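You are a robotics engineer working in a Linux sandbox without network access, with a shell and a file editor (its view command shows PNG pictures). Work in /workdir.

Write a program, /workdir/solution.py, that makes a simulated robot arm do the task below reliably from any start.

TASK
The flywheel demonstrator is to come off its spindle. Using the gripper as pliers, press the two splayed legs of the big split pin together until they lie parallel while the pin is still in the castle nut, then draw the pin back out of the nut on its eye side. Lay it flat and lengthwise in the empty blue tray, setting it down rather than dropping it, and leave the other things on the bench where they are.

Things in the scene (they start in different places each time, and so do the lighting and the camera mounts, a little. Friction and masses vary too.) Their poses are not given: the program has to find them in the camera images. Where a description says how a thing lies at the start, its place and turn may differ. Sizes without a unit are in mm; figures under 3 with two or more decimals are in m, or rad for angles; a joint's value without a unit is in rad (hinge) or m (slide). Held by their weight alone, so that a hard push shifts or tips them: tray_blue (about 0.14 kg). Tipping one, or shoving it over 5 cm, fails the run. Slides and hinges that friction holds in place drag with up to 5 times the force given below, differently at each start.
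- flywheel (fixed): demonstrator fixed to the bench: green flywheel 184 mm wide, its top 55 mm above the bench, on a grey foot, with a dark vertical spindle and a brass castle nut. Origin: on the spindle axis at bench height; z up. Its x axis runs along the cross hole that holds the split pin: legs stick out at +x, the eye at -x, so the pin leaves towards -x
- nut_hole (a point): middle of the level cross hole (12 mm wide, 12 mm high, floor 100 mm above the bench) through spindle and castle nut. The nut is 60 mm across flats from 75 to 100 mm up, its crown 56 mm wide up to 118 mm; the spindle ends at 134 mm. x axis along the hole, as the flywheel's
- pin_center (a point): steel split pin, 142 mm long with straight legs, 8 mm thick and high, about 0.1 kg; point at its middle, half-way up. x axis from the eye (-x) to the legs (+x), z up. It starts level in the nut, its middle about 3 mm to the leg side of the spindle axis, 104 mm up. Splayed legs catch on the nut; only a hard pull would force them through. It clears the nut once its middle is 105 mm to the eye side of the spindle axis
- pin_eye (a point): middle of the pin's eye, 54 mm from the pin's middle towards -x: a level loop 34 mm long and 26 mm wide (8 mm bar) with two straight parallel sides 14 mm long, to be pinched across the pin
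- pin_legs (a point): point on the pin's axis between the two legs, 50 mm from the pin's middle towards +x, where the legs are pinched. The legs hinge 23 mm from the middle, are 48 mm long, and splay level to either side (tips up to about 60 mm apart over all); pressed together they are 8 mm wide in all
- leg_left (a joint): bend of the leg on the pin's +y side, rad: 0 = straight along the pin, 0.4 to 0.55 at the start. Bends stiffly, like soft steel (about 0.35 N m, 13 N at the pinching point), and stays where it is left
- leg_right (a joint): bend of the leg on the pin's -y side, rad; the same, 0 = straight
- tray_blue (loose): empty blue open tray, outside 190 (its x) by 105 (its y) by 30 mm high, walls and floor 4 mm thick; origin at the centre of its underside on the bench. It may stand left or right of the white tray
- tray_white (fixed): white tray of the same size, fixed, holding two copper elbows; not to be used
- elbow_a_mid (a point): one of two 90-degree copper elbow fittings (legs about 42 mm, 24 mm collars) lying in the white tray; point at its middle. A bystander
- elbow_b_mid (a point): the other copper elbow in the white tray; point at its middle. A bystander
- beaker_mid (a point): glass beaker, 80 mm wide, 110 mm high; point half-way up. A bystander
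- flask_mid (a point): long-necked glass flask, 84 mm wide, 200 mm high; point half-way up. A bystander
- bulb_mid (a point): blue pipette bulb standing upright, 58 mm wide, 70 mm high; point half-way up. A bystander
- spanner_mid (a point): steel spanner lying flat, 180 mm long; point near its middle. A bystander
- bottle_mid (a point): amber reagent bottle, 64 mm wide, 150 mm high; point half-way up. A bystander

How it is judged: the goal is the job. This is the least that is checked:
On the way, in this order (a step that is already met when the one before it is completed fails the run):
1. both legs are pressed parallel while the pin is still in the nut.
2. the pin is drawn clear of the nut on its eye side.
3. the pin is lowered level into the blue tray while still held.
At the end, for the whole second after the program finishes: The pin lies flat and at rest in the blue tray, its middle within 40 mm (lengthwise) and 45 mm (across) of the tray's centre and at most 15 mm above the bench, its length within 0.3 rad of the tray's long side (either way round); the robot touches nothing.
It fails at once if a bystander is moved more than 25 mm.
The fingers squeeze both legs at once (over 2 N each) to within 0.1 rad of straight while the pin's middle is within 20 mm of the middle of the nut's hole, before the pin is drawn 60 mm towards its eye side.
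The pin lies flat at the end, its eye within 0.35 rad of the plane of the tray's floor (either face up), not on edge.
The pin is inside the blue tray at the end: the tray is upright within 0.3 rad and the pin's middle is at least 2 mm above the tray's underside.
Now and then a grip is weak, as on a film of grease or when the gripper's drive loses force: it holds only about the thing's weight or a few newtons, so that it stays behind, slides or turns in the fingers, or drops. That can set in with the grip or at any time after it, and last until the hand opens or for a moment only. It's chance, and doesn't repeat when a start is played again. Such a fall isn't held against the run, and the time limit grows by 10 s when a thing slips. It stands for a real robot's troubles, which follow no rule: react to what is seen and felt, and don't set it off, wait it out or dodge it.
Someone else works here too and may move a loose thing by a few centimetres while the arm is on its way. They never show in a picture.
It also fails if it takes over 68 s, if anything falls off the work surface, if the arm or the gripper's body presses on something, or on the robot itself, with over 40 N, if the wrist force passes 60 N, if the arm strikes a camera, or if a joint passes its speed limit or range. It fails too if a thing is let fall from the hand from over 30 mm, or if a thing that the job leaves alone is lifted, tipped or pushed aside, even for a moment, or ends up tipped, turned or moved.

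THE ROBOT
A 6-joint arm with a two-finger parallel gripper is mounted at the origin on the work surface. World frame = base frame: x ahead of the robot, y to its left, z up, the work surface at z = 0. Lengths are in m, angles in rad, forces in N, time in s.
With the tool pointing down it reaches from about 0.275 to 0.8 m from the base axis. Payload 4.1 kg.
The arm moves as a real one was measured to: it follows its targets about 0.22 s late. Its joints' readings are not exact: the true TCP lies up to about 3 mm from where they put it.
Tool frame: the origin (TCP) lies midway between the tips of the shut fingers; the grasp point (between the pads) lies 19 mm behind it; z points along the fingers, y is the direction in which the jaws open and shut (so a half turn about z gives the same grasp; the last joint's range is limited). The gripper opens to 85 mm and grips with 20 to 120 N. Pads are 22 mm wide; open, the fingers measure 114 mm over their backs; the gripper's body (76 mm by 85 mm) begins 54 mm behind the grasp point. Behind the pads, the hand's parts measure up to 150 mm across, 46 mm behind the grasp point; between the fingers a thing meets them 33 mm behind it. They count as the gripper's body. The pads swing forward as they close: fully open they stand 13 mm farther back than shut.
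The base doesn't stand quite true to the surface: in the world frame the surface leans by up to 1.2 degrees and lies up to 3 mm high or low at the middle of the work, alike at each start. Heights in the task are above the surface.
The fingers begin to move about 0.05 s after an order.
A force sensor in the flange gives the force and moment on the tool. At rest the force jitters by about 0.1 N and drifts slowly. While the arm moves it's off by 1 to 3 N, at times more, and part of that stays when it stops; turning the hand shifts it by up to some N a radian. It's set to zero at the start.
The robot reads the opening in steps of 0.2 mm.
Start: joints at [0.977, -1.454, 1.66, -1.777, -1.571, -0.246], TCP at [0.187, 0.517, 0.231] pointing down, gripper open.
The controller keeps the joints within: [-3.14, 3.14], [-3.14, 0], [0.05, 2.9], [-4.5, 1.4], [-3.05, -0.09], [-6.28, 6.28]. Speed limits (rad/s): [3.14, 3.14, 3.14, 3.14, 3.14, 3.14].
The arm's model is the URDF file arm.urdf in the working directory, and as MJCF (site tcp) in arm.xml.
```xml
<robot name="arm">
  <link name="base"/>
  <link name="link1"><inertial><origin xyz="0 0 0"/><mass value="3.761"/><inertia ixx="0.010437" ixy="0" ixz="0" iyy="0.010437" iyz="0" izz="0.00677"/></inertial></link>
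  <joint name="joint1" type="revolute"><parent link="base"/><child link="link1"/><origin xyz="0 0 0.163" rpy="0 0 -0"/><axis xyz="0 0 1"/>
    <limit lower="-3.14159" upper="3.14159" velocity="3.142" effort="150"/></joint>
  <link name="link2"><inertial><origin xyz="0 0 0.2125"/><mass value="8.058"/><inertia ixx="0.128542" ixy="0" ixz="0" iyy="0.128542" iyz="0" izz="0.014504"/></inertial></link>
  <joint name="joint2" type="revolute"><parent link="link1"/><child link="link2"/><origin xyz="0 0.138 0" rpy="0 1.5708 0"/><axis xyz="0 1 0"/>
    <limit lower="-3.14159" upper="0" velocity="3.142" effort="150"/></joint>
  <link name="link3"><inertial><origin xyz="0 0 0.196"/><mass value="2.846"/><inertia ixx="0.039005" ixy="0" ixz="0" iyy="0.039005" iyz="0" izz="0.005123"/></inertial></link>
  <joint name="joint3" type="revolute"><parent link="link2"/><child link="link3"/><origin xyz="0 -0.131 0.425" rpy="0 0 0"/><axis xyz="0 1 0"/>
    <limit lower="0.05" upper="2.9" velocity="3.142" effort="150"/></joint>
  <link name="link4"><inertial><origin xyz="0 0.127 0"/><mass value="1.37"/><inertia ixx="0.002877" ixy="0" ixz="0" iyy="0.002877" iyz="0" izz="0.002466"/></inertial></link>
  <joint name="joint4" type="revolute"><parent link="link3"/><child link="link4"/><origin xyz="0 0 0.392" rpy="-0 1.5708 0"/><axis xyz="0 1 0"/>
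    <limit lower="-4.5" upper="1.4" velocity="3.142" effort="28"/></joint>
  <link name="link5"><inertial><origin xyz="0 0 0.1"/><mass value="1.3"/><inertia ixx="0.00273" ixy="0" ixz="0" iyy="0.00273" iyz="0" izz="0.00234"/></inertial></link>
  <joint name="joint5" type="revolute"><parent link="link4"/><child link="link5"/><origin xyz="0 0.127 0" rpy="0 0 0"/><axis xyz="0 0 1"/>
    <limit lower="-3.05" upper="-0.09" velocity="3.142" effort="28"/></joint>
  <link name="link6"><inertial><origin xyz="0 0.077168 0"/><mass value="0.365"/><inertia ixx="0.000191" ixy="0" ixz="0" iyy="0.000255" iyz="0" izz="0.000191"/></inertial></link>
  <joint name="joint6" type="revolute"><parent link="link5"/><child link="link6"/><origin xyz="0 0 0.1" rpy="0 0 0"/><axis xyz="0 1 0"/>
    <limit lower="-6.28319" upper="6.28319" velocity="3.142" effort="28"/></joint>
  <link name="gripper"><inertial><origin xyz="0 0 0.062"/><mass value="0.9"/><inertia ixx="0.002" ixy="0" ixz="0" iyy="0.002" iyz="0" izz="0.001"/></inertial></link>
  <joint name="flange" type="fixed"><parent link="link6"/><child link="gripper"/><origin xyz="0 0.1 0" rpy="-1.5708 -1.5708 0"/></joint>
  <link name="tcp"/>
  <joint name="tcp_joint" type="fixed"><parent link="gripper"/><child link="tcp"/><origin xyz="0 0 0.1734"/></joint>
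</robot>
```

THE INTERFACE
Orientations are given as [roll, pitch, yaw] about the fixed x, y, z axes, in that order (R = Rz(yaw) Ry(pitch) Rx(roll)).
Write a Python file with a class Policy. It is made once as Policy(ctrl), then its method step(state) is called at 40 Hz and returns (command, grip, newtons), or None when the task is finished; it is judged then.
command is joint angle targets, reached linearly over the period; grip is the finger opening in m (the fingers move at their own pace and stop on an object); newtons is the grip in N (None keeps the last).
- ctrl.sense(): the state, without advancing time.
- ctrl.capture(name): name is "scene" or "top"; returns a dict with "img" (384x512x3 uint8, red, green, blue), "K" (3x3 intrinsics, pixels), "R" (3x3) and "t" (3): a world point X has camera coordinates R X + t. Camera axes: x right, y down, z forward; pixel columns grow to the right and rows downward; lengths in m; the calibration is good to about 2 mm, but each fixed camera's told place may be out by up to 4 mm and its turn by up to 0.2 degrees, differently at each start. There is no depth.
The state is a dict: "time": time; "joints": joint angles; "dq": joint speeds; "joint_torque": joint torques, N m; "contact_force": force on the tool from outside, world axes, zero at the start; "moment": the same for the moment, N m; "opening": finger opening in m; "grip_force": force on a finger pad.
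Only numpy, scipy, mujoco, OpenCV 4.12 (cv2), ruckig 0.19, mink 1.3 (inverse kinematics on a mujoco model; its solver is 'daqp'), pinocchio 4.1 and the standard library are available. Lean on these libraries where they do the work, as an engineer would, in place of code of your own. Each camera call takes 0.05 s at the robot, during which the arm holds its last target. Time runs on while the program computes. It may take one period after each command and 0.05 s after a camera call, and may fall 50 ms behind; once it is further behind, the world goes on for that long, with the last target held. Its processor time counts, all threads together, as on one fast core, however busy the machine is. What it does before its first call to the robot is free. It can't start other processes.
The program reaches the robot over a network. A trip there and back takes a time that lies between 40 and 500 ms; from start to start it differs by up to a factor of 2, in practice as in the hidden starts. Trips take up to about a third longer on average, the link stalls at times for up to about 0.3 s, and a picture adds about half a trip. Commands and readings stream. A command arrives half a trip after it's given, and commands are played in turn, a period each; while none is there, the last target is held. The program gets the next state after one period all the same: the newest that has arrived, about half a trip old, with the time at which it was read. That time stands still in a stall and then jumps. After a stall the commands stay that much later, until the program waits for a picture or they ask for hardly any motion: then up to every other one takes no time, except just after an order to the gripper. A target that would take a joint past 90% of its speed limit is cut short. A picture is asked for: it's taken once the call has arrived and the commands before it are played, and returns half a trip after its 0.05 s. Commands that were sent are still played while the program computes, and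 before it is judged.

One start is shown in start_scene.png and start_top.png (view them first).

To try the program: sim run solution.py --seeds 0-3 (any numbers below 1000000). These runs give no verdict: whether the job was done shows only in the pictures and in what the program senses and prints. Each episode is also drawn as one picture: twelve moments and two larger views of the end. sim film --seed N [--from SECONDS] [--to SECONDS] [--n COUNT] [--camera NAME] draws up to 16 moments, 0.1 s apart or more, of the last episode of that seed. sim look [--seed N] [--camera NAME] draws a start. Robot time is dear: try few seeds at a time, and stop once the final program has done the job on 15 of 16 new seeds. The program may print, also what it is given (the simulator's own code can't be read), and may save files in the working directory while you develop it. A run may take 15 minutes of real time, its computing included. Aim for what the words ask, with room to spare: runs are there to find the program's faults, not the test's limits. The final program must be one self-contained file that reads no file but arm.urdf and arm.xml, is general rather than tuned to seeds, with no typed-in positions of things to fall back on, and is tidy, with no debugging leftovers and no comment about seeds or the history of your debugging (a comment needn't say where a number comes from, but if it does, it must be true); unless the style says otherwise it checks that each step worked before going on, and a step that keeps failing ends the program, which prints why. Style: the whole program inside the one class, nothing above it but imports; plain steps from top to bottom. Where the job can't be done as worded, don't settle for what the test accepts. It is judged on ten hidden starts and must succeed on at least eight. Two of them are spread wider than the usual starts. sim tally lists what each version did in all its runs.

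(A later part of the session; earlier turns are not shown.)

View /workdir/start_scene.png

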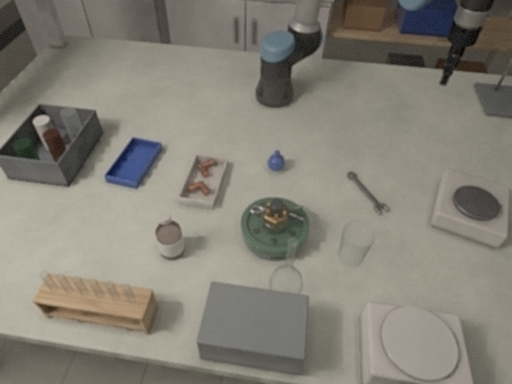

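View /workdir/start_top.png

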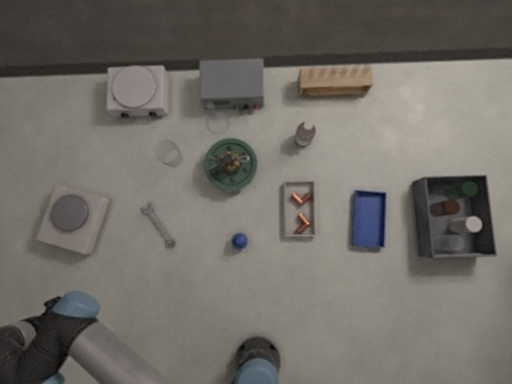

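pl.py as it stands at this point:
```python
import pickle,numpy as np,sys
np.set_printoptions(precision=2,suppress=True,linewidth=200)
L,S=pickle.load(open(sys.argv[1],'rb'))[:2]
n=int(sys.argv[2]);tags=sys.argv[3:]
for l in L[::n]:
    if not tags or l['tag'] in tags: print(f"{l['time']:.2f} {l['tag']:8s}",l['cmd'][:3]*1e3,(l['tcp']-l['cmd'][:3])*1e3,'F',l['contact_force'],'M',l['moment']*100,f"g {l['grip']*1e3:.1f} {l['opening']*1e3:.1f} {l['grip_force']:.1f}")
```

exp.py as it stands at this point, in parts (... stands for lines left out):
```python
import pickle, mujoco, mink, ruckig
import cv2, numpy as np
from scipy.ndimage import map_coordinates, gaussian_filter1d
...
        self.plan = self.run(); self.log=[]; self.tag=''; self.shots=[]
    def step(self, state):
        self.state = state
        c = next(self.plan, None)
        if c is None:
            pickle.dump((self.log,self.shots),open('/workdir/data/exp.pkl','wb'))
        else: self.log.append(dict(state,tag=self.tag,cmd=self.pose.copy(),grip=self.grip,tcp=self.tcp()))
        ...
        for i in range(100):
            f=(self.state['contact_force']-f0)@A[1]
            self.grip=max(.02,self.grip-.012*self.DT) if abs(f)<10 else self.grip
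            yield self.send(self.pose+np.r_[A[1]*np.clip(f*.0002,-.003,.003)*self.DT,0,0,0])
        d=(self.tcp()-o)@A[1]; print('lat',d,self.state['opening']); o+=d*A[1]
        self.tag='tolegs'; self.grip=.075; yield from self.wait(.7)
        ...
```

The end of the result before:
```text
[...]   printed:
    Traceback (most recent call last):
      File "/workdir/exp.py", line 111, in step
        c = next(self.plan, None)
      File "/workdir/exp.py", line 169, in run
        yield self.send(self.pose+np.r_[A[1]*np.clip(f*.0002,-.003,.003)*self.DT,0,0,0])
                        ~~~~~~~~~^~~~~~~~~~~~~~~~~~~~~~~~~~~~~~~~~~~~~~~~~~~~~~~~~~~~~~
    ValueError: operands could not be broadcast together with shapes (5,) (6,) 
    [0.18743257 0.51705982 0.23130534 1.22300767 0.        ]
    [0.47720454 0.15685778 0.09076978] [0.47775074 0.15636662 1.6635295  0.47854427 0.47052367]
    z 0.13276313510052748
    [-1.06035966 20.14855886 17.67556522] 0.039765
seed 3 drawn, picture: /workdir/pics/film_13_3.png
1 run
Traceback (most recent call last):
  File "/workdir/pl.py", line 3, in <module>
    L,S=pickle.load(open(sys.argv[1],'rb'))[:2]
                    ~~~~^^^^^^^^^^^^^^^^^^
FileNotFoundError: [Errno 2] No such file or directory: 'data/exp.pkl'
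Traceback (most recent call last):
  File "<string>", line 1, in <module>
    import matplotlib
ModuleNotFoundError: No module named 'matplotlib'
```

```bash
cd /workdir; sed -i 's/self.DT,0,0,0\])/self.DT,0,0])/' body.txt
python3 - <<'E'
s=open('mot.txt').read()
s=s.replace("        c = next(self.plan, None)\n","""        try: c = next(self.plan, None)
        except Exception:
            import traceback; print(traceback.format_exc()); c=None
""")
open('mot.txt','w').write(s)
E
(echo "import pickle, mujoco, mink, ruckig"; sed '/^if __name__/,$d; s/class Per/class Policy/' per.py; cat mot.txt body.txt) > exp.py
sim run exp.py --seeds 3;python3 pl.py data/exp.pkl 8
```

```text
seed 3: ran (50.81 s, 0.33 s of it while the program computed)
  peaks (forces smoothed over 0.04 s; joint_speed as a share of its limit): {'wrist_N': 29.33, 'joint_speed': 0.6}; upsets: ['tray_blue was moved 25 mm at 24.1 s']
  printed:
    [0.18743257 0.51705982 0.23130534 1.22300767 0.        ]
    [0.47720454 0.15685778 0.09076978] [0.47775074 0.15636662 1.6635295  0.47854427 0.47052367]
    z 0.13276313510052748
    [-1.06035966 20.14855886 17.67556522] 0.039765
    lat 0.0020197917376527015 0.038115
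seed 3 drawn, picture: /workdir/pics/film_14_3.png
1 run
0.00 go       [187.45 517.04 231.3 ] [-0.02  0.02  0.  ] F [0. 0. 0.] M [-0.59  0.09  0.45] g 0.0 85.5 0.0
0.70 go       [199.2  502.43 230.85] [-11.76  14.62   0.45] F [-0.03 -0.2   0.22] M [-0.23  0.27 -0.3 ] g 0.0 85.5 0.0
0.90 go       [247.47 442.44 228.96] [-58.87  73.17   2.29] F [-0.49  1.15 -0.69] M [ 8.17  7.41 -0.23] g 0.0 60.2 0.0
1.10 go       [324.86 346.23 225.94] [-119.73  149.49    4.74] F [-0.73  1.7  -0.8 ] M [17.39 15.72  1.55] g 0.0 29.5 0.0
1.29 go       [404.08 247.75 222.85] [-152.2   193.48    6.47] F [-1.12  1.12 -0.53] M [14.29 12.15  0.22] g 0.0 0.7 0.0
1.49 go       [459.41 178.98 220.69] [-134.03  175.39    5.87] F [-0.03  0.84 -2.26] M [ 2.99  2.29 -0.59] g 0.0 0.0 0.0
1.69 go       [476.95 157.18 220.01] [-76.81 104.91   3.32] F [2.55 0.74 1.45] M [-9.43 -9.53  1.49] g 0.0 0.0 0.0
1.89 go       [477.2  156.86 217.4 ] [-25.43  36.68   3.75] F [ 1.09 -1.89 -2.51] M [-16.74 -12.6    1.44] g 0.0 0.0 0.0
2.09 go       [477.2  156.86 185.08] [-5.21  7.76 35.12] F [-0.51 -0.66 -0.1 ] M [-8.98 -5.53 -0.08] g 0.0 0.0 0.0
2.29 go       [477.2  156.86 149.97] [-0.69  1.38 64.04] F [-0.41 -0.01  1.07] M [-1.76 -0.26  0.28] g 0.0 0.0 0.0
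2.50 go       [477.2  156.86 146.  ] [ 0.45  0.25 37.81] F [-0.78 -0.69 -0.33] M [1.24 0.42 0.29] g 0.0 0.0 0.0
2.69 go       [477.2  156.86 146.  ] [ 0.17  0.04 10.72] F [-0.06 -0.05 -1.93] M [-0.08  0.98  0.79] g 0.0 0.0 0.0
2.90 go       [477.2  156.86 146.  ] [0.02 0.   1.85] F [-0.5   0.03 -0.41] M [ 0.85  1.14 -0.16] g 0.0 0.0 0.0
3.09 go       [477.2  156.86 146.  ] [ 0.   -0.    0.34] F [-0.75  0.32 -0.3 ] M [ 0.17 -0.55 -0.5 ] g 0.0 0.0 0.0
3.30 go       [477.2  156.86 146.  ] [ 0.   -0.    0.06] F [-0.37 -0.09 -0.37] M [-0.26 -0.23 -0.07] g 0.0 0.0 0.0
3.50 touch    [477.2  156.86 145.8 ] [-0.   -0.    0.21] F [-0.58  0.02 -0.5 ] M [0.05 0.31 0.89] g 0.0 0.0 0.0
3.69 touch    [477.2  156.86 145.  ] [-0. -0.  1.] F [-0.73  0.33 -0.37] M [1.32 1.18 0.34] g 0.0 0.0 0.0
3.90 touch    [477.2  156.86 144.2 ] [ 0.01 -0.    1.5 ] F [-0.52  0.07 -0.06] M [0.77 0.74 1.19] g 0.0 0.0 0.0
4.09 touch    [477.2  156.86 143.4 ] [ 0.   -0.    1.64] F [-0.69  0.45  0.12] M [0.53 0.76 0.36] g 0.0 0.0 0.0
4.29 touch    [477.2  156.86 142.6 ] [ 0.   -0.    1.67] F [-0.26  0.21 -0.1 ] M [0.07 1.16 1.32] g 0.0 0.0 0.0
4.49 touch    [477.2  156.86 141.8 ] [0.   0.   1.67] F [-0.95  0.2   0.35] M [0.59 1.47 1.87] g 0.0 0.0 0.0
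4.70 touch    [477.2  156.86 141.  ] [0.   0.   1.63] F [-0.99  0.52  0.43] M [0.17 1.07 1.02] g 0.0 0.0 0.0
4.89 touch    [477.2  156.86 140.2 ] [-0.   -0.    1.67] F [-0.67  0.75 -0.16] M [1.04 1.84 0.73] g 0.0 0.0 0.0
5.10 touch    [477.2  156.86 139.4 ] [-0.   -0.    1.63] F [-0.63  0.09 -0.1 ] M [0.04 0.63 0.21] g 0.0 0.0 0.0
5.30 touch    [477.2  156.86 138.6 ] [ 0.   -0.    1.63] F [-0.81  0.38 -0.58] M [1.26 1.12 0.51] g 0.0 0.0 0.0
5.50 touch    [477.2  156.86 137.8 ] [-0.    0.    1.63] F [-0.77  0.17 -0.57] M [0.2  0.54 0.17] g 0.0 0.0 0.0
5.69 touch    [477.2  156.86 137.  ] [ 0.   -0.    1.66] F [-0.6   0.25 -0.42] M [0.5  0.38 0.29] g 0.0 0.0 0.0
5.90 touch    [477.2  156.86 136.2 ] [-0.    0.    1.63] F [-0.74  0.44 -0.23] M [ 0.94 -0.01  0.12] g 0.0 0.0 0.0
6.10 touch    [477.2  156.86 135.4 ] [0.   0.   1.64] F [-0.44  0.23 -0.29] M [ 0.72  0.75 -0.07] g 0.0 0.0 0.0
6.30 touch    [477.2  156.86 134.6 ] [0.   0.   1.63] F [-0.51  0.08  0.15] M [0.39 0.75 1.18] g 0.0 0.0 0.0
6.50 touch    [477.2  156.86 133.8 ] [-0.01  0.    1.63] F [-0.57  0.62 -0.02] M [ 0.78 -0.08 -0.12] g 0.0 0.0 0.0
6.70 touch    [477.2  156.86 133.  ] [-0.    0.    1.64] F [-0.73  0.53  0.45] M [1.33 0.56 0.94] g 0.0 0.0 0.0
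6.90 touch    [477.2  156.86 132.2 ] [0.   0.   1.63] F [-0.71  0.2  -0.27] M [0.83 1.16 0.25] g 0.0 0.0 0.0
7.10 touch    [477.2  156.86 131.4 ] [-0.   -0.    1.63] F [-0.88  0.27  0.03] M [0.56 1.24 0.7 ] g 0.0 0.0 0.0
7.30 touch    [477.2  156.86 131.2 ] [0.09 0.01 1.43] F [-6.46 -0.76 11.33] M [-19.19 159.14   3.05] g 0.0 -0.0 5.8
7.50 touch    [477.2  156.86 131.2 ] [0.15 0.02 1.31] F [-12.54  -1.93  22.49] M [-44.34 325.44   2.13] g 0.0 -0.0 11.4
7.70 touch    [477.2  156.86 131.2 ] [0.17 0.01 1.29] F [-14.33  -2.29  25.17] M [-52.01 368.34   2.52] g 0.0 -0.0 12.7
7.90 up       [477.2  156.86 135.19] [ 0.17  0.01 -2.7 ] F [-14.71  -2.15  25.68] M [-52.3  375.21   1.64] g 0.0 -0.0 12.9
8.10 up       [477.2  156.86 143.75] [  0.14   0.01 -11.22] F [-11.82  -1.94  20.09] M [-45.   306.81   2.32] g 0.0 -0.0 10.3
8.29 up       [477.2  156.86 143.76] [-0.03 -0.   -7.47] F [-0.88  0.4  -0.22] M [1.1  0.75 1.2 ] g 56.0 0.0 0.0
8.50 up       [477.2  156.86 143.76] [ 0.06  0.   -1.57] F [-0.98  0.05 -0.69] M [0.32 1.73 0.28] g 56.0 18.3 0.0
8.70 up       [477.2  156.86 143.76] [ 0.01 -0.   -0.28] F [-0.81  0.35 -0.93] M [-0.66  1.38  0.26] g 56.0 48.2 0.0
8.89 up       [477.2  156.86 143.76] [-0.    0.01 -0.05] F [-0.57  0.62 -1.12] M [0.73 1.06 0.4 ] g 56.0 55.9 0.0
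9.10 up       [477.2  156.86 143.76] [-0.    0.   -0.01] F [-0.55  0.62 -0.86] M [0.63 0.5  0.38] g 56.0 55.9 0.0
9.29 up       [477.2  156.86 137.21] [ 0.   -0.    6.55] F [-0.79  0.43 -0.94] M [ 1.35  0.21 -0.71] g 56.0 55.9 0.0
9.50 up       [477.2  156.86 120.52] [ 0.04  0.   22.96] F [-0.53  0.06 -0.08] M [0.03 2.69 0.88] g 56.0 55.9 0.0
9.69 up       [477.2  156.86 119.76] [ 0.15  0.01 15.7 ] F [-0.78 -0.34  0.42] M [-0.11  0.7   0.17] g 56.0 55.9 0.0
9.90 up       [477.2  156.86 119.76] [ 0.03 -0.01  3.83] F [-0.63 -0.17  0.07] M [ 0.87 -0.04  0.8 ] g 56.0 55.9 0.0
10.10 up       [477.2  156.86 119.76] [-0.02  0.    0.67] F [-0.21  0.51 -0.37] M [ 0.64  0.78 -0.16] g 56.0 55.9 0.0
10.30 up       [477.2  156.86 119.76] [-0.    0.    0.12] F [-0.75 -0.13 -0.09] M [0.27 1.25 0.58] g 56.0 55.9 0.0
10.50 pinch    [477.2  156.86 119.76] [0.   0.   0.02] F [-0.77  0.16  0.2 ] M [0.95 1.66 0.47] g 54.8 55.9 0.0
10.69 pinch    [477.2  156.86 119.76] [-0. -0. -0.] F [-0.72  0.06 -0.14] M [1.33 0.94 1.59] g 52.4 55.4 0.0
10.90 pinch    [477.2  156.86 119.76] [ 0. -0.  0.] F [-0.76 -0.15 -0.57] M [0.33 1.13 0.8 ] g 50.0 53.0 0.0
11.09 pinch    [477.2  156.86 119.76] [-0. -0. -0.] F [-0.82  0.23 -0.39] M [0.45 0.05 0.36] g 47.6 50.7 0.0
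11.30 pinch    [477.2  156.86 119.76] [ 0.    0.01 -0.  ] F [-0.75  0.05 -0.44] M [1.13 1.18 0.73] g 45.2 48.2 0.0
11.50 pinch    [477.2  156.86 119.76] [ 0. -0.  0.] F [-0.83  0.36 -0.43] M [0.59 1.41 0.58] g 42.8 45.7 0.0
11.70 pinch    [477.2  156.86 119.76] [ 0. -0. -0.] F [-0.99 -0.08  0.15] M [-0.39 10.77  1.87] g 40.4 43.2 0.2
11.90 pinch    [477.2  156.86 119.76] [-0.56 -0.03  0.06] F [-14.37  -2.06  12.29] M [-55.07 394.88   4.86] g 39.5 41.1 7.0
12.10 pinch    [477.2  156.86 119.76] [-1.02 -0.05  0.15] F [-20.98  -3.24  17.87] M [-87.29 574.33   6.24] g 39.5 39.8 10.2
12.30 centre   [477.13 156.85 119.76] [-0.93 -0.05  0.17] F [-20.78  -3.06  17.45] M [-87.13 573.27   7.8 ] g 39.5 39.8 10.1
12.49 centre   [476.53 156.8  119.76] [-0.35  0.01  0.16] F [-20.44  -3.02  17.52] M [-87.95 572.75   7.78] g 39.5 39.8 10.1
12.70 centre   [475.94 156.74 119.76] [0.17 0.05 0.18] F [-18.84  -2.81  15.95] M [-78.75 513.39   5.67] g 39.5 39.8 9.1
12.90 centre   [475.36 156.69 119.76] [0.55 0.08 0.22] F [-13.6   -1.63  12.32] M [-55.59 373.67   4.87] g 39.5 39.6 6.5
13.10 centre   [474.97 156.65 119.76] [0.69 0.09 0.25] F [-8.04 -0.84  7.03] M [-28.88 206.62   3.08] g 38.3 39.6 3.6
13.30 centre   [474.81 156.63 119.76] [0.47 0.07 0.12] F [-4.7  -0.21  5.62] M [ -9.69 116.23   1.79] g 35.9 38.9 5.3
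13.50 centre   [474.73 156.63 119.76] [0.44 0.06 0.29] F [-0.85  0.51  3.44] M [ 5.86 27.18  2.23] g 33.5 38.1 19.6
13.70 centre   [474.79 156.63 119.76] [0.33 0.06 0.3 ] F [1.52 1.03 2.15] M [ 16.89 -32.57   0.84] g 31.1 38.1 19.8
13.89 centre   [474.9  156.64 119.76] [0.2  0.05 0.3 ] F [2.22 1.16 1.59] M [ 19.88 -51.44   1.61] g 28.7 38.1 19.8
14.09 centre   [475.   156.65 119.76] [0.11 0.03 0.3 ] F [1.18 1.09 2.15] M [ 18.18 -35.21   1.44] g 26.3 38.1 19.8
14.30 centre   [475.07 156.66 119.76] [0.07 0.03 0.29] F [0.13 0.71 3.15] M [12.89  0.03  2.22] g 23.9 38.1 19.9
14.49 centre   [475.08 156.66 119.76] [0.08 0.04 0.28] F [-0.81  0.85  4.04] M [ 8.41 31.92  2.01] g 21.5 38.1 20.0
14.69 centre   [475.05 156.66 119.76] [0.13 0.05 0.28] F [-1.88  0.62  4.36] M [ 6.17 49.83  1.86] g 20.0 38.1 20.0
14.90 tolegs   [475.04 156.66 119.76] [0.15 0.05 0.28] F [-2.33  0.43  4.3 ] M [ 4.18 54.72  1.6 ] g 75.0 38.1 20.0
15.09 tolegs   [475.04 156.66 119.76] [0.02 0.01 0.06] F [-0.61  0.19 -0.69] M [0.19 2.64 1.52] g 75.0 47.5 0.0
15.30 tolegs   [475.04 156.66 119.76] [ 0. -0.  0.] F [-0.68  0.15 -0.41] M [ 0.17 -0.06  0.09] g 75.0 74.7 0.0
15.50 tolegs   [475.04 156.66 119.78] [ 0.    0.   -0.02] F [-0.63  0.43 -0.5 ] M [0.25 1.45 0.08] g 75.0 75.1 0.0
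15.70 tolegs   [475.11 156.66 131.35] [ -0.07  -0.01 -11.59] F [-0.58  0.19 -0.54] M [-0.22  1.11  1.41] g 75.0 75.1 0.0
15.90 tolegs   [475.19 156.67 143.72] [ -0.23  -0.02 -22.85] F [-1.3   0.2  -1.14] M [0.96 1.45 0.05] g 75.0 75.1 0.0
16.10 tolegs   [474.77 161.17 143.76] [  0.4  -4.5 -11.6] F [-1.02  0.42 -1.32] M [0.27 0.8  1.11] g 75.0 75.1 0.0
16.30 tolegs   [471.81 193.01 143.76] [  3.46 -36.17  -2.5 ] F [-0.45 -0.2   0.19] M [-3.06  1.17  0.77] g 75.0 75.1 0.0
16.50 tolegs   [470.03 212.19 143.76] [  4.46 -46.59  -0.43] F [-1.07 -0.86 -0.34] M [-9.04  0.03 -0.3 ] g 75.0 75.1 0.0
16.70 tolegs   [470.01 212.43 141.16] [  2.24 -20.76   2.56] F [-0.73 -0.63  0.6 ] M [ 5.46  0.52 -0.49] g 75.0 75.1 0.0
16.90 tolegs   [470.01 212.43 112.99] [ 0.53 -4.54 30.73] F [-0.77  0.92 -0.38] M [4.96 1.69 1.66] g 75.0 75.1 0.0
17.09 tolegs   [470.01 212.43  93.11] [ 0.29 -0.82 44.79] F [-0.43  0.99  1.2 ] M [1.6  0.67 0.26] g 75.0 75.1 0.0
17.30 tolegs   [470.01 212.43  92.76] [ 0.31 -0.09 20.64] F [-0.35 -0.18 -1.35] M [1.03 0.37 0.59] g 75.0 75.1 0.0
17.49 tolegs   [470.01 212.43  92.76] [ 0.01 -0.04  4.86] F [-0.63  0.41 -1.41] M [ 0.25  1.16 -0.66] g 75.0 75.1 0.0
17.69 tolegs   [470.01 212.43  92.76] [-0.01 -0.01  0.85] F [-0.5   0.01 -0.01] M [0.68 0.84 0.73] g 75.0 75.1 0.0
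17.90 squeeze  [470.01 212.43  92.76] [-0.    0.    0.13] F [-0.58  0.05 -0.17] M [0.6  0.84 0.41] g 71.1 75.1 0.0
18.10 squeeze  [470.01 212.43  92.76] [ 0.   -0.    0.02] F [-0.57  0.27 -0.27] M [0.99 0.23 1.23] g 63.2 72.8 0.0
18.30 squeeze  [470.01 212.43  92.76] [ 0.   -0.    0.01] F [-0.22  0.52 -0.46] M [ 0.98 -0.42  0.43] g 55.3 64.8 0.0
18.50 squeeze  [470.01 212.43  92.76] [ 0.   -0.    0.01] F [-0.39  0.31 -0.16] M [ 1.38  0.44 -0.04] g 47.4 56.9 0.0
18.69 squeeze  [470.01 212.43  92.76] [-0.01  0.01  0.  ] F [-0.3   0.41 -0.2 ] M [2.22 0.2  0.26] g 39.5 49.5 0.0
18.90 squeeze  [470.01 212.43  92.76] [0.07 0.05 0.1 ] F [-0.21  0.79  1.5 ] M [17.7   3.38 -0.34] g 31.6 41.6 22.9
19.09 squeeze  [470.01 212.43  92.76] [0.07 0.07 0.11] F [-0.4   0.71  1.39] M [13.74  5.18  1.02] g 23.7 34.3 22.8
19.30 squeeze  [470.01 212.43  92.76] [0.09 0.09 0.15] F [-0.64  1.16  2.14] M [21.03  8.43 -0.15] g 15.8 25.9 23.0
19.49 squeeze  [470.01 212.43  92.76] [0.08 0.14 0.19] F [-1.72  1.14  3.31] M [27.69 30.92 -2.96] g 7.9 18.5 23.3
19.70 squeeze  [470.01 212.43  92.76] [0.44 0.14 0.52] F [0.76 1.45 7.78] M [ 16.96 -19.03   2.7 ] g 0.0 10.1 24.7
19.90 squeeze  [470.01 212.43  92.76] [0.55 0.15 0.75] F [-1.21  1.11  9.62] M [ 2.7  10.7  -0.47] g 0.0 5.6 39.7
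20.10 squeeze  [470.01 212.43  92.76] [0.56 0.14 0.75] F [-0.65  1.02  9.37] M [ 3.05 10.54  0.49] g 0.0 5.6 39.7
20.30 squeeze  [470.01 212.43  92.76] [0.56 0.14 0.75] F [-0.84  1.25  9.62] M [ 3.47 10.66 -0.95] g 0.0 5.6 39.7
20.50 squeeze  [470.01 212.43  92.76] [0.55 0.14 0.75] F [-0.91  1.21  9.27] M [ 3.46 11.71 -1.11] g 0.0 5.6 39.7
20.69 squeeze  [470.01 212.43  92.76] [0.55 0.14 0.75] F [-0.63  1.13  9.29] M [ 3.86 10.68  0.25] g 0.0 5.6 39.7
21.20 toeye    [470.01 212.43  92.76] [0.55 0.15 0.75] F [-0.67  1.22  9.36] M [ 3.52 10.27 -0.38] g 50.0 5.6 39.7
21.40 toeye    [470.01 212.43  92.76] [0.   0.   0.03] F [-0.34 -0.19  0.06] M [0.26 0.33 0.07] g 50.0 29.0 0.0
21.60 toeye    [470.01 212.43  92.76] [-0.  0. -0.] F [-0.42  0.4  -0.17] M [ 0.74 -0.21  0.4 ] g 50.0 50.0 0.0
21.79 toeye    [470.01 212.43  94.1 ] [ 0.    0.   -1.33] F [-0.22  0.26 -0.11] M [-0.12  1.08  0.14] g 50.0 50.0 0.0
22.00 toeye    [470.01 212.43 120.09] [ -0.    -0.   -27.31] F [-0.14  0.13 -0.28] M [ 0.48  0.97 -0.44] g 50.0 50.0 0.0
22.20 toeye    [470.01 212.43 147.11] [ -0.14  -0.03 -49.76] F [-0.77  0.57 -1.47] M [0.13 1.32 1.46] g 50.0 50.0 0.0
22.40 toeye    [470.06 211.87 148.76] [  0.23   0.6  -27.82] F [-1.75  0.77 -1.09] M [-0.24  1.2   0.05] g 50.0 50.0 0.0
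22.60 toeye    [472.34 187.39 148.76] [-1.96 25.11 -6.84] F [-0.46 -0.14  0.47] M [0.02 1.4  1.49] g 50.0 50.0 0.0
22.80 toeye    [477.33 133.75 148.76] [-6.92 75.46 -1.23] F [-0.76  0.91 -0.59] M [12.12  2.15  0.79] g 50.0 50.0 0.0
23.00 toeye    [480.   105.04 148.76] [-6.78 77.37 -0.18] F [ 0.06  0.65 -1.17] M [9.64 1.72 0.1 ] g 50.0 50.0 0.0
23.19 toeye    [480.1  103.9  147.43] [-2.48 35.33  1.35] F [-0.01  0.03 -0.24] M [-8.68 -1.22  0.13] g 50.0 50.0 0.0
23.40 toeye    [480.1 103.9 122.1] [-0.36  7.63 26.67] F [-0.15 -0.68 -0.62] M [-8.51 -0.01  1.04] g 50.0 50.0 0.0
23.60 toeye    [480.1  103.9   97.82] [ 0.14  1.35 46.34] F [-0.12 -0.01  0.35] M [-0.67  0.61 -0.23] g 50.0 50.0 0.0
23.80 toeye    [480.1  103.9   96.76] [ 0.35  0.21 24.59] F [-0.28  1.07 -0.9 ] M [-0.06  0.46  1.21] g 50.0 50.0 0.0
24.00 toeye    [480.1  103.9   96.76] [0.02 0.02 5.79] F [-0.27  0.33 -0.83] M [0.71 0.84 0.81] g 50.0 50.0 0.0
24.20 toeye    [480.1  103.9   96.76] [-0.01  0.    1.03] F [-0.56  0.31 -0.42] M [1.4  2.35 0.64] g 50.0 50.0 0.0
24.39 eye      [480.1  103.9   96.76] [-0.   -0.    0.19] F [-0.59  0.76 -0.27] M [0.28 1.15 0.29] g 47.1 50.0 0.0
24.60 eye      [480.1  103.9   96.76] [0.   0.   0.03] F [-0.58  0.41 -0.12] M [1.16 0.12 0.53] g 39.3 48.7 0.0
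24.80 eye      [480.1  103.9   96.76] [-0.  0.  0.] F [-0.79  0.35 -0.21] M [ 0.31  1.03 -0.03] g 31.5 40.9 0.0
25.00 eye      [480.1  103.9   96.76] [-0.  0. -0.] F [-0.83  0.35 -0.16] M [ 1.71  0.64 -0.18] g 23.8 33.2 0.0
25.20 eye      [480.1  103.9   96.76] [0.01 0.   0.  ] F [-0.78  0.41  0.46] M [-2.34 -0.4   2.45] g 16.0 25.6 12.7
25.40 eye      [480.1  103.9   96.76] [ 0.04 -0.01  0.07] F [-1.34  0.42  1.03] M [-0.33 13.26  1.26] g 15.0 24.6 39.3
25.59 eye      [480.1  103.9   96.76] [ 0.04 -0.    0.08] F [-1.38  0.41  1.24] M [ 0.42 12.55  1.09] g 15.0 24.6 39.3
25.80 eye      [480.1  103.9   96.76] [ 0.04 -0.    0.08] F [-1.19  0.47  1.05] M [ 0.7  12.51  2.65] g 15.0 24.6 39.3
25.99 draw     [480.1  103.9   97.21] [ 0.04 -0.01 -0.38] F [-1.28  0.75  0.99] M [-0.06 13.12  3.26] g 15.0 24.6 39.3
26.20 draw     [480.21 102.72  97.76] [-0.07  1.18 -0.92] F [-1.42  0.4   1.36] M [-0.15 13.74  2.37] g 15.0 24.6 39.3
26.40 draw     [480.77  96.74  97.76] [-0.7   7.16 -0.48] F [-0.69  0.61 -0.7 ] M [1.28 0.31 0.62] g 15.0 24.6 39.3
26.60 draw     [481.33  90.74  97.76] [-1.08 11.09 -0.15] F [-0.4   0.38 -0.73] M [-0.54 -0.23  0.76] g 15.0 24.6 39.3
26.80 draw     [481.88  84.74  97.76] [-1.16 12.04 -0.08] F [-0.18  0.29 -1.37] M [-3.47  0.46  0.6 ] g 15.0 24.6 39.3
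26.99 draw     [482.44  78.74  97.76] [-1.2  12.46 -0.07] F [ 0.12  0.32 -1.4 ] M [-2.68  0.2   0.62] g 15.0 24.6 39.3
27.19 draw     [483.    72.74  97.76] [-1.2  12.49 -0.07] F [-0.91  0.16 -1.69] M [-3.13  0.34 -0.18] g 15.0 24.6 39.3
27.40 draw     [483.56  66.74  97.76] [-1.18 12.24 -0.07] F [-0.35  0.79 -1.63] M [-2.69  0.78  0.54] g 15.0 24.6 39.3
27.60 draw     [484.12  60.74  97.76] [-1.18 12.25 -0.07] F [-0.09  0.15 -2.03] M [-2.36  0.54  0.92] g 15.0 24.6 39.3
27.80 draw     [484.55  56.11  97.76] [-1.05 10.88 -0.07] F [-0.77  0.26 -1.2 ] M [-2.89  0.27  0.96] g 15.0 24.6 39.3
28.00 draw     [484.55  56.1   97.76] [-0.49  4.89 -0.06] F [-0.27  0.14 -1.82] M [-3.66 -0.14  0.03] g 15.0 24.6 39.3
28.20 draw     [484.55  56.1   97.76] [-0.14  1.08 -0.06] F [-0.49  0.19 -1.54] M [-3.84  0.11 -0.63] g 15.0 24.6 39.3
28.40 draw     [484.55  56.1   97.76] [-0.06  0.19 -0.06] F [-0.34  0.26 -1.43] M [-3.27  0.09  0.85] g 15.0 24.6 39.3
28.60 rel      [484.55  56.1   97.76] [-0.06  0.03 -0.07] F [-0.38  0.37 -1.26] M [-1.91  0.28  0.06] g 16.9 24.6 39.3
28.80 rel      [484.55  56.1   97.76] [-0.06  0.01 -0.07] F [-0.47  0.36 -1.24] M [-2.26  0.64 -0.3 ] g 24.6 24.6 39.3
29.00 rel      [484.55  56.1   97.76] [-0.05 -0.   -0.07] F [-0.3   0.68 -1.62] M [-2.65 -0.23  0.52] g 32.3 24.6 39.3
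29.20 rel      [484.55  56.1   97.76] [-0.   -0.   -0.01] F [-0.59  0.57 -0.6 ] M [ 0.37 -0.1   1.02] g 40.0 30.7 0.0
29.39 rel      [484.55  56.1   97.76] [-0.   -0.01  0.  ] F [-0.7   0.48 -0.4 ] M [ 0.53  0.78 -0.18] g 40.0 37.9 0.0
29.59 rel      [484.55  56.1   97.76] [ 0.01 -0.    0.01] F [-0.34  0.59 -0.41] M [ 1.26  1.1  -0.57] g 40.0 39.9 0.0
29.80 rel      [484.55  56.1   99.1 ] [-0.    0.   -1.33] F [-0.71  0.46 -0.35] M [ 2.07 -0.22  0.55] g 40.0 39.9 0.0
29.99 rel      [484.55  56.1  128.69] [  0.    -0.   -30.92] F [-0.44  0.5  -0.22] M [1.15 1.18 1.28] g 40.0 39.9 0.0
30.20 rel      [484.55  56.1  179.43] [ -0.15   0.01 -76.96] F [-0.97 -0.27 -1.68] M [0.76 1.3  1.7 ] g 40.0 39.9 0.0
30.40 rel      [484.55  56.1  198.6 ] [  0.44  -0.08 -66.43] F [-1.35 -1.1  -0.12] M [0.64 1.07 0.6 ] g 40.0 39.9 0.0
30.59 rel      [482.16  60.6  198.76] [  3.43  -4.66 -26.23] F [-0.16 -1.17  0.59] M [ 1.05 -0.66  0.9 ] g 40.0 39.9 0.0
30.79 rel      [459.89 102.6  198.76] [ 25.05 -46.42  -5.48] F [-0.44  0.57  0.49] M [-1.48 -0.29  0.78] g 40.0 39.9 0.0
31.00 rel      [413.85 189.44 198.76] [  65.75 -123.75   -1.01] F [ 0.73 -0.77 -0.54] M [-14.73  -5.4    0.26] g 40.0 39.9 0.0
31.20 rel      [363.17 285.04 198.76] [  94.45 -175.22   -0.14] F [-0.68  0.11  0.56] M [-17.55  -7.2    0.39] g 40.0 39.9 0.0
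31.39 rel      [332.28 343.31 198.76] [  86.6  -155.21    0.09] F [-0.42  0.41 -0.48] M [-2.98 -2.5   0.08] g 40.0 39.9 0.0
31.60 rel      [325.2  356.66 198.76] [ 46.05 -78.16   0.14] F [-0.92  1.13  0.26] M [14.79  7.48  0.94] g 40.0 39.9 0.0
31.80 rel      [325.19 356.67 198.76] [ 14.32 -23.03   0.11] F [-1.74  1.61 -0.91] M [17.31 11.25 -0.32] g 40.0 39.9 0.0
31.99 rel      [325.19 356.67 198.76] [ 3.03 -4.79  0.04] F [-0.83  0.5  -0.27] M [6.79 4.36 0.25] g 40.0 39.9 0.0
33.35 rel      [325.53 356.11 198.76] [-0.34  0.56  0.  ] F [-0.71 -0.31 -0.59] M [0.1  0.84 0.72] g 40.0 39.9 0.0
33.54 rel      [340.39 331.55 198.76] [-15.19  25.13   0.  ] F [-0.78  0.09 -0.43] M [0.73 0.73 0.55] g 40.0 39.9 0.0
33.75 rel      [383.5  260.26 198.76] [-56.04  92.67  -0.  ] F [-0.51  0.88 -0.32] M [12.31  8.2   0.92] g 40.0 39.9 0.0
33.94 rel      [438.54 169.26 198.76] [-94.44 157.34   0.04] F [-1.98  2.46 -1.05] M [19.01 12.55 -0.24] g 40.0 39.9 0.0
34.15 rel      [472.96 112.34 198.76] [-85.09 146.45   0.14] F [-0.95 -0.29 -1.62] M [8.55 4.3  0.95] g 40.0 39.9 0.0
34.34 rel      [480.47  99.92 198.76] [-44.95  81.59   0.09] F [ 0.57 -0.62 -1.56] M [-9.69 -7.32  0.63] g 40.0 39.9 0.0
34.55 rel      [480.47  99.92 191.64] [-12.16  23.53   7.13] F [ 0.62 -1.19 -0.61] M [-15.48  -9.82   0.28] g 40.0 39.9 0.0
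34.75 rel      [480.47  99.92 148.05] [-2.27  4.56 50.4 ] F [-0.61 -0.05  0.14] M [-4.07 -1.26  0.12] g 40.0 39.9 0.0
34.95 rel      [480.47  99.92 104.14] [ 0.02  0.77 82.13] F [-0.31  0.67  1.1 ] M [-1.15  0.21  0.45] g 40.0 39.9 0.0
35.15 rel      [480.47  99.92  96.76] [ 0.91  0.07 50.42] F [-0.61  0.32  0.62] M [0.89 0.1  0.8 ] g 40.0 39.9 0.0
35.35 rel      [480.47  99.92  96.76] [ 0.4  -0.02 14.32] F [ 0.93  0.41 -0.72] M [2.16 0.88 0.52] g 40.0 39.9 0.0
35.55 rel      [480.47  99.92  96.76] [ 0.08 -0.    2.71] F [-0.99  0.67  0.03] M [ 1.09  0.76 -0.36] g 40.0 39.9 0.0
35.75 shank    [480.47  99.92  96.76] [ 0.01 -0.    0.46] F [ 0.1  -0.57 -0.24] M [0.7  0.8  0.77] g 37.1 39.9 0.0
35.95 shank    [480.47  99.92  96.76] [-0.   -0.    0.07] F [-0.28 -0.03  0.09] M [0.93 0.53 0.42] g 29.3 38.8 0.0
36.15 shank    [480.47  99.92  96.76] [0.01 0.   0.02] F [-0.55  0.19 -0.14] M [1.1  0.48 0.75] g 21.5 30.9 0.0
36.35 shank    [480.47  99.92  96.76] [0.01 0.   0.01] F [-0.29  0.19  0.19] M [ 0.86 -0.19  0.18] g 13.7 23.1 0.0
36.55 shank    [480.47  99.92  96.76] [-0.    0.   -0.01] F [-0.44  0.01 -0.12] M [ 0.74 -0.01  1.08] g 5.9 15.3 0.0
36.74 shank    [480.47  99.92  96.76] [0.01 0.   0.  ] F [-0.84 -0.13 -0.03] M [-0.65 17.83 -0.53] g 0.0 8.1 0.6
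36.94 shank    [480.47  99.92  96.76] [0.04 0.01 0.06] F [-0.31  0.12  0.86] M [2.25 6.33 0.75] g 0.0 6.4 40.8
37.15 shank    [480.47  99.92  96.76] [ 0.04 -0.    0.06] F [-0.51  0.04  0.97] M [2.53 5.02 0.74] g 0.0 6.4 40.8
37.34 shank    [480.47  99.92  96.76] [ 0.04 -0.    0.06] F [-0.8  -0.07  1.01] M [1.28 5.38 0.46] g 0.0 6.4 40.8
37.54 draw2    [480.47  99.92  98.6 ] [ 0.03  0.   -1.78] F [-0.59 -0.01  0.95] M [ 2.42  5.48 -0.04] g 0.0 6.4 40.8
37.75 draw2    [480.61  98.42  98.76] [-0.13  1.5  -1.86] F [-0.22  0.13 -0.24] M [ 0.94 -3.65 -0.25] g 0.0 6.4 40.7
37.94 draw2    [480.98  94.42  98.76] [-0.62  5.44 -0.78] F [-0.49  0.27 -2.9 ] M [-13.25  -4.71  -0.54] g 0.0 6.4 40.4
38.15 draw2    [481.36  90.42  98.76] [-0.89  7.63 -0.33] F [-0.5   0.87 -3.32] M [-1.54  0.22 -0.28] g 0.0 6.4 40.3
38.35 draw2    [481.73  86.42  98.76] [-0.95  8.1  -0.26] F [-0.7   1.23 -3.77] M [-3.07  0.01 -0.42] g 0.0 6.4 40.3
38.55 draw2    [482.1   82.42  98.76] [-0.96  8.18 -0.26] F [-0.32  0.59 -3.23] M [-3.23  0.07  0.53] g 0.0 6.4 40.3
38.75 draw2    [482.47  78.42  98.76] [-0.96  8.2  -0.25] F [-0.72  1.27 -4.2 ] M [-1.93  0.18  1.03] g 0.0 6.4 40.3
38.95 draw2    [482.84  74.42  98.76] [-0.97  8.2  -0.26] F [-1.31  1.25 -3.57] M [-1.5   0.32  0.94] g 0.0 6.4 40.3
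39.14 draw2    [483.22  70.42  98.76] [-0.98  8.38 -0.25] F [-0.18  0.74 -3.51] M [-2.57 -1.25  0.07] g 0.0 6.4 40.3
39.35 draw2    [483.59  66.42  98.76] [-0.97  8.2  -0.26] F [-0.24  0.91 -3.88] M [-2.18  0.6   0.07] g 0.0 6.4 40.3
39.54 draw2    [483.96  62.42  98.76] [-0.99  8.37 -0.27] F [-0.73  1.24 -3.73] M [-3.11  0.41  0.58] g 0.0 6.4 40.3
39.75 draw2    [484.33  58.42  98.76] [-0.98  8.21 -0.27] F [-0.7   0.87 -3.56] M [-2.35  0.09 -0.39] g 0.0 6.4 40.3
39.95 draw2    [484.7   54.42  98.76] [-0.93  8.2  -0.22] F [-1.06  0.26 -1.07] M [ 1.54 -0.1   1.01] g 0.0 6.4 40.6
40.15 draw2    [485.08  50.42  98.76] [-0.81  8.18 -0.07] F [-0.86  0.07 -1.39] M [1.13 0.18 0.38] g 0.0 6.4 40.6
40.34 draw2    [485.45  46.42  98.76] [-0.82  8.34 -0.07] F [-0.66  0.41 -1.37] M [1.27 1.36 1.06] g 0.0 6.4 40.6
40.55 draw2    [485.82  42.42  98.76] [-0.81  8.17 -0.07] F [-1.27  0.12 -1.51] M [1.68 0.43 1.01] g 0.0 6.4 40.6
40.75 draw2    [486.19  38.42  98.76] [-0.8   8.18 -0.06] F [-1.06  0.52 -1.02] M [2.34 1.17 1.11] g 0.0 6.4 40.6
40.95 draw2    [486.56  34.42  98.76] [-0.81  8.18 -0.07] F [-0.05  0.43 -1.11] M [ 1.76  0.99 -0.08] g 0.0 6.4 40.6
41.10 draw2    [486.93  30.5   98.76] [-0.89  9.1  -0.07] F [-0.71  0.31 -1.03] M [ 1.13  0.53 -0.06] g 0.0 6.4 40.6
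41.34 draw2    [486.95  30.22  98.76] [-0.48  4.64 -0.07] F [-0.34 -0.17 -1.08] M [1.51 0.47 0.6 ] g 0.0 6.4 40.6
41.55 draw2    [486.95  30.22  98.76] [-0.17  1.31 -0.07] F [-0.75  0.79 -1.55] M [-0.    1.22  0.36] g 0.0 6.4 40.6
41.75 draw2    [486.95  30.22  98.76] [-0.08  0.26 -0.07] F [-0.67  0.05 -1.16] M [1.42 0.2  0.99] g 0.0 6.4 40.6
41.94 weigh    [486.95  30.22  98.78] [-0.05  0.05 -0.09] F [-0.69  0.6  -0.99] M [1.7  0.93 0.49] g 0.0 6.4 40.6
42.45 weigh    [486.95  30.22 111.15] [ -0.06   0.01 -12.45] F [-0.62  0.38 -1.21] M [ 0.28 -0.03 -0.56] g 0.0 6.4 40.6
42.64 weigh    [486.95  30.22 128.34] [ -0.14   0.03 -28.52] F [-1.03  0.65 -1.35] M [2.53 1.   0.13] g 0.0 6.4 40.6
42.85 weigh    [486.95  30.22 128.76] [  0.02  -0.01 -15.5 ] F [-0.69 -0.12 -2.19] M [1.43 0.47 0.81] g 0.0 6.4 40.6
43.05 weigh    [486.95  30.22 128.76] [ 0.12 -0.02 -3.59] F [-1.12  0.07 -1.38] M [0.94 0.72 1.25] g 0.0 6.4 40.6
43.25 weigh    [486.95  30.22 128.76] [-0.    0.01 -0.69] F [-0.51  0.36 -1.  ] M [1.8  0.97 1.4 ] g 0.0 6.4 40.6
43.45 weigh    [486.95  30.22 128.76] [-0.04  0.01 -0.18] F [-0.87  0.22 -1.27] M [ 1.66  0.93 -0.17] g 0.0 6.4 40.6
43.64 weigh    [486.95  30.22 128.76] [-0.05  0.01 -0.09] F [-0.94  0.22 -1.23] M [ 1.3  -0.18  1.28] g 0.0 6.4 40.6
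44.15 drop     [486.95  30.22 128.76] [-0.05  0.01 -0.07] F [-0.69  0.2  -1.1 ] M [1.24 0.71 0.88] g 30.0 6.4 40.6
44.34 drop     [486.95  30.22 128.76] [-0.    0.   -0.02] F [-0.54  0.38 -0.1 ] M [1.75 0.97 0.49] g 30.0 17.2 0.0
44.55 drop     [486.95  30.22 128.76] [0. 0. 0.] F [-0.93  0.17 -0.31] M [ 1.3   1.29 -0.39] g 30.0 30.0 0.0
44.75 drop     [486.95  30.22 128.76] [-0.  0.  0.] F [-0.49  0.21 -0.18] M [0.85 1.44 0.64] g 30.0 30.0 0.0
44.95 drop     [486.95  30.22 128.76] [-0.  0. -0.] F [-0.81  0.12 -0.17] M [1.99 1.46 0.94] g 30.0 30.0 0.0
45.15 drop     [486.95  30.22 128.76] [-0.  0. -0.] F [-0.79  0.25 -0.42] M [1.44 1.69 1.  ] g 30.0 30.0 0.0
45.34 drop     [486.95  30.22 128.76] [-0. -0. -0.] F [-1.25  0.23 -0.14] M [1.27 1.14 0.77] g 30.0 30.0 0.0
45.55 drop     [486.95  30.22 128.78] [ 0.01 -0.   -0.02] F [-0.76  0.2  -0.25] M [0.6  0.47 1.34] g 30.0 30.0 0.0
45.74 drop     [486.95  30.22 143.25] [ -0.     0.01 -14.48] F [-0.96  0.5  -0.27] M [0.68 0.22 0.4 ] g 30.0 30.0 0.0
45.94 drop     [486.95  30.22 183.27] [ -0.08   0.02 -53.58] F [-0.97  0.36 -0.8 ] M [0.22 0.97 0.36] g 30.0 30.0 0.0
46.14 drop     [486.95  30.22 198.72] [  0.05  -0.02 -52.46] F [-0.73  0.52 -1.84] M [0.25 0.79 1.97] g 30.0 30.0 0.0
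46.35 drop     [484.72  34.72 198.76] [  2.85  -4.63 -19.29] F [-0.92  0.98  0.28] M [-0.12  0.65  0.11] g 30.0 30.0 0.0
46.55 drop     [463.91  76.72 198.76] [ 23.25 -46.38  -3.91] F [-0.67 -0.16 -0.59] M [-2.3  -0.6   0.73] g 30.0 30.0 0.0
46.74 drop     [420.88 163.56 198.76] [  61.89 -124.69   -0.84] F [-0.41 -0.66  0.41] M [-14.22  -5.69   0.48] g 30.0 30.0 0.0
46.95 drop     [371.94 262.33 198.76] [  89.9  -178.43   -0.09] F [-0.28 -2.09 -1.48] M [-16.84  -6.44  -0.8 ] g 30.0 30.0 0.0
47.14 drop     [337.01 332.83 198.76] [  88.67 -170.57    0.09] F [ 0.88 -1.39 -1.75] M [-4.54 -2.43  0.45] g 30.0 30.0 0.0
47.35 drop     [325.42 356.22 198.76] [ 53.93 -98.69   0.14] F [-0.34  2.26  0.01] M [12.91  5.77  0.29] g 30.0 30.0 0.0
47.55 drop     [325.19 356.67 198.76] [ 19.38 -33.54   0.16] F [-0.79  1.7  -2.3 ] M [18.29 10.21  0.84] g 30.0 30.0 0.0
47.75 drop     [325.19 356.67 198.76] [ 4.15 -7.    0.09] F [-0.63  0.62  0.01] M [8.22 6.09 0.53] g 30.0 30.0 0.0
```

View /workdir/pics/film_14_3.png

```bash
cd /workdir; cp data/exp.pkl data/exp3.pkl; python3 -c "
import pickle,cv2,numpy as np
L,S=pickle.load(open('data/exp.pkl','rb'))
def cr(i,top): 
    im=S[i]['img'][...,::-1]; im=im[150:270,160:320] if top else im[110:230,220:380]
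    return cv2.resize(im,None,fx=4,fy=4,interpolation=cv2.INTER_CUBIC)
cv2.imwrite('/tmp/z.png',np.vstack([np.hstack([cr(0,0),cr(1,1),cr(3,0)]),np.hstack([cr(6,0),cr(7,1),cr(9,0)])]))"
```

View /tmp/z.png

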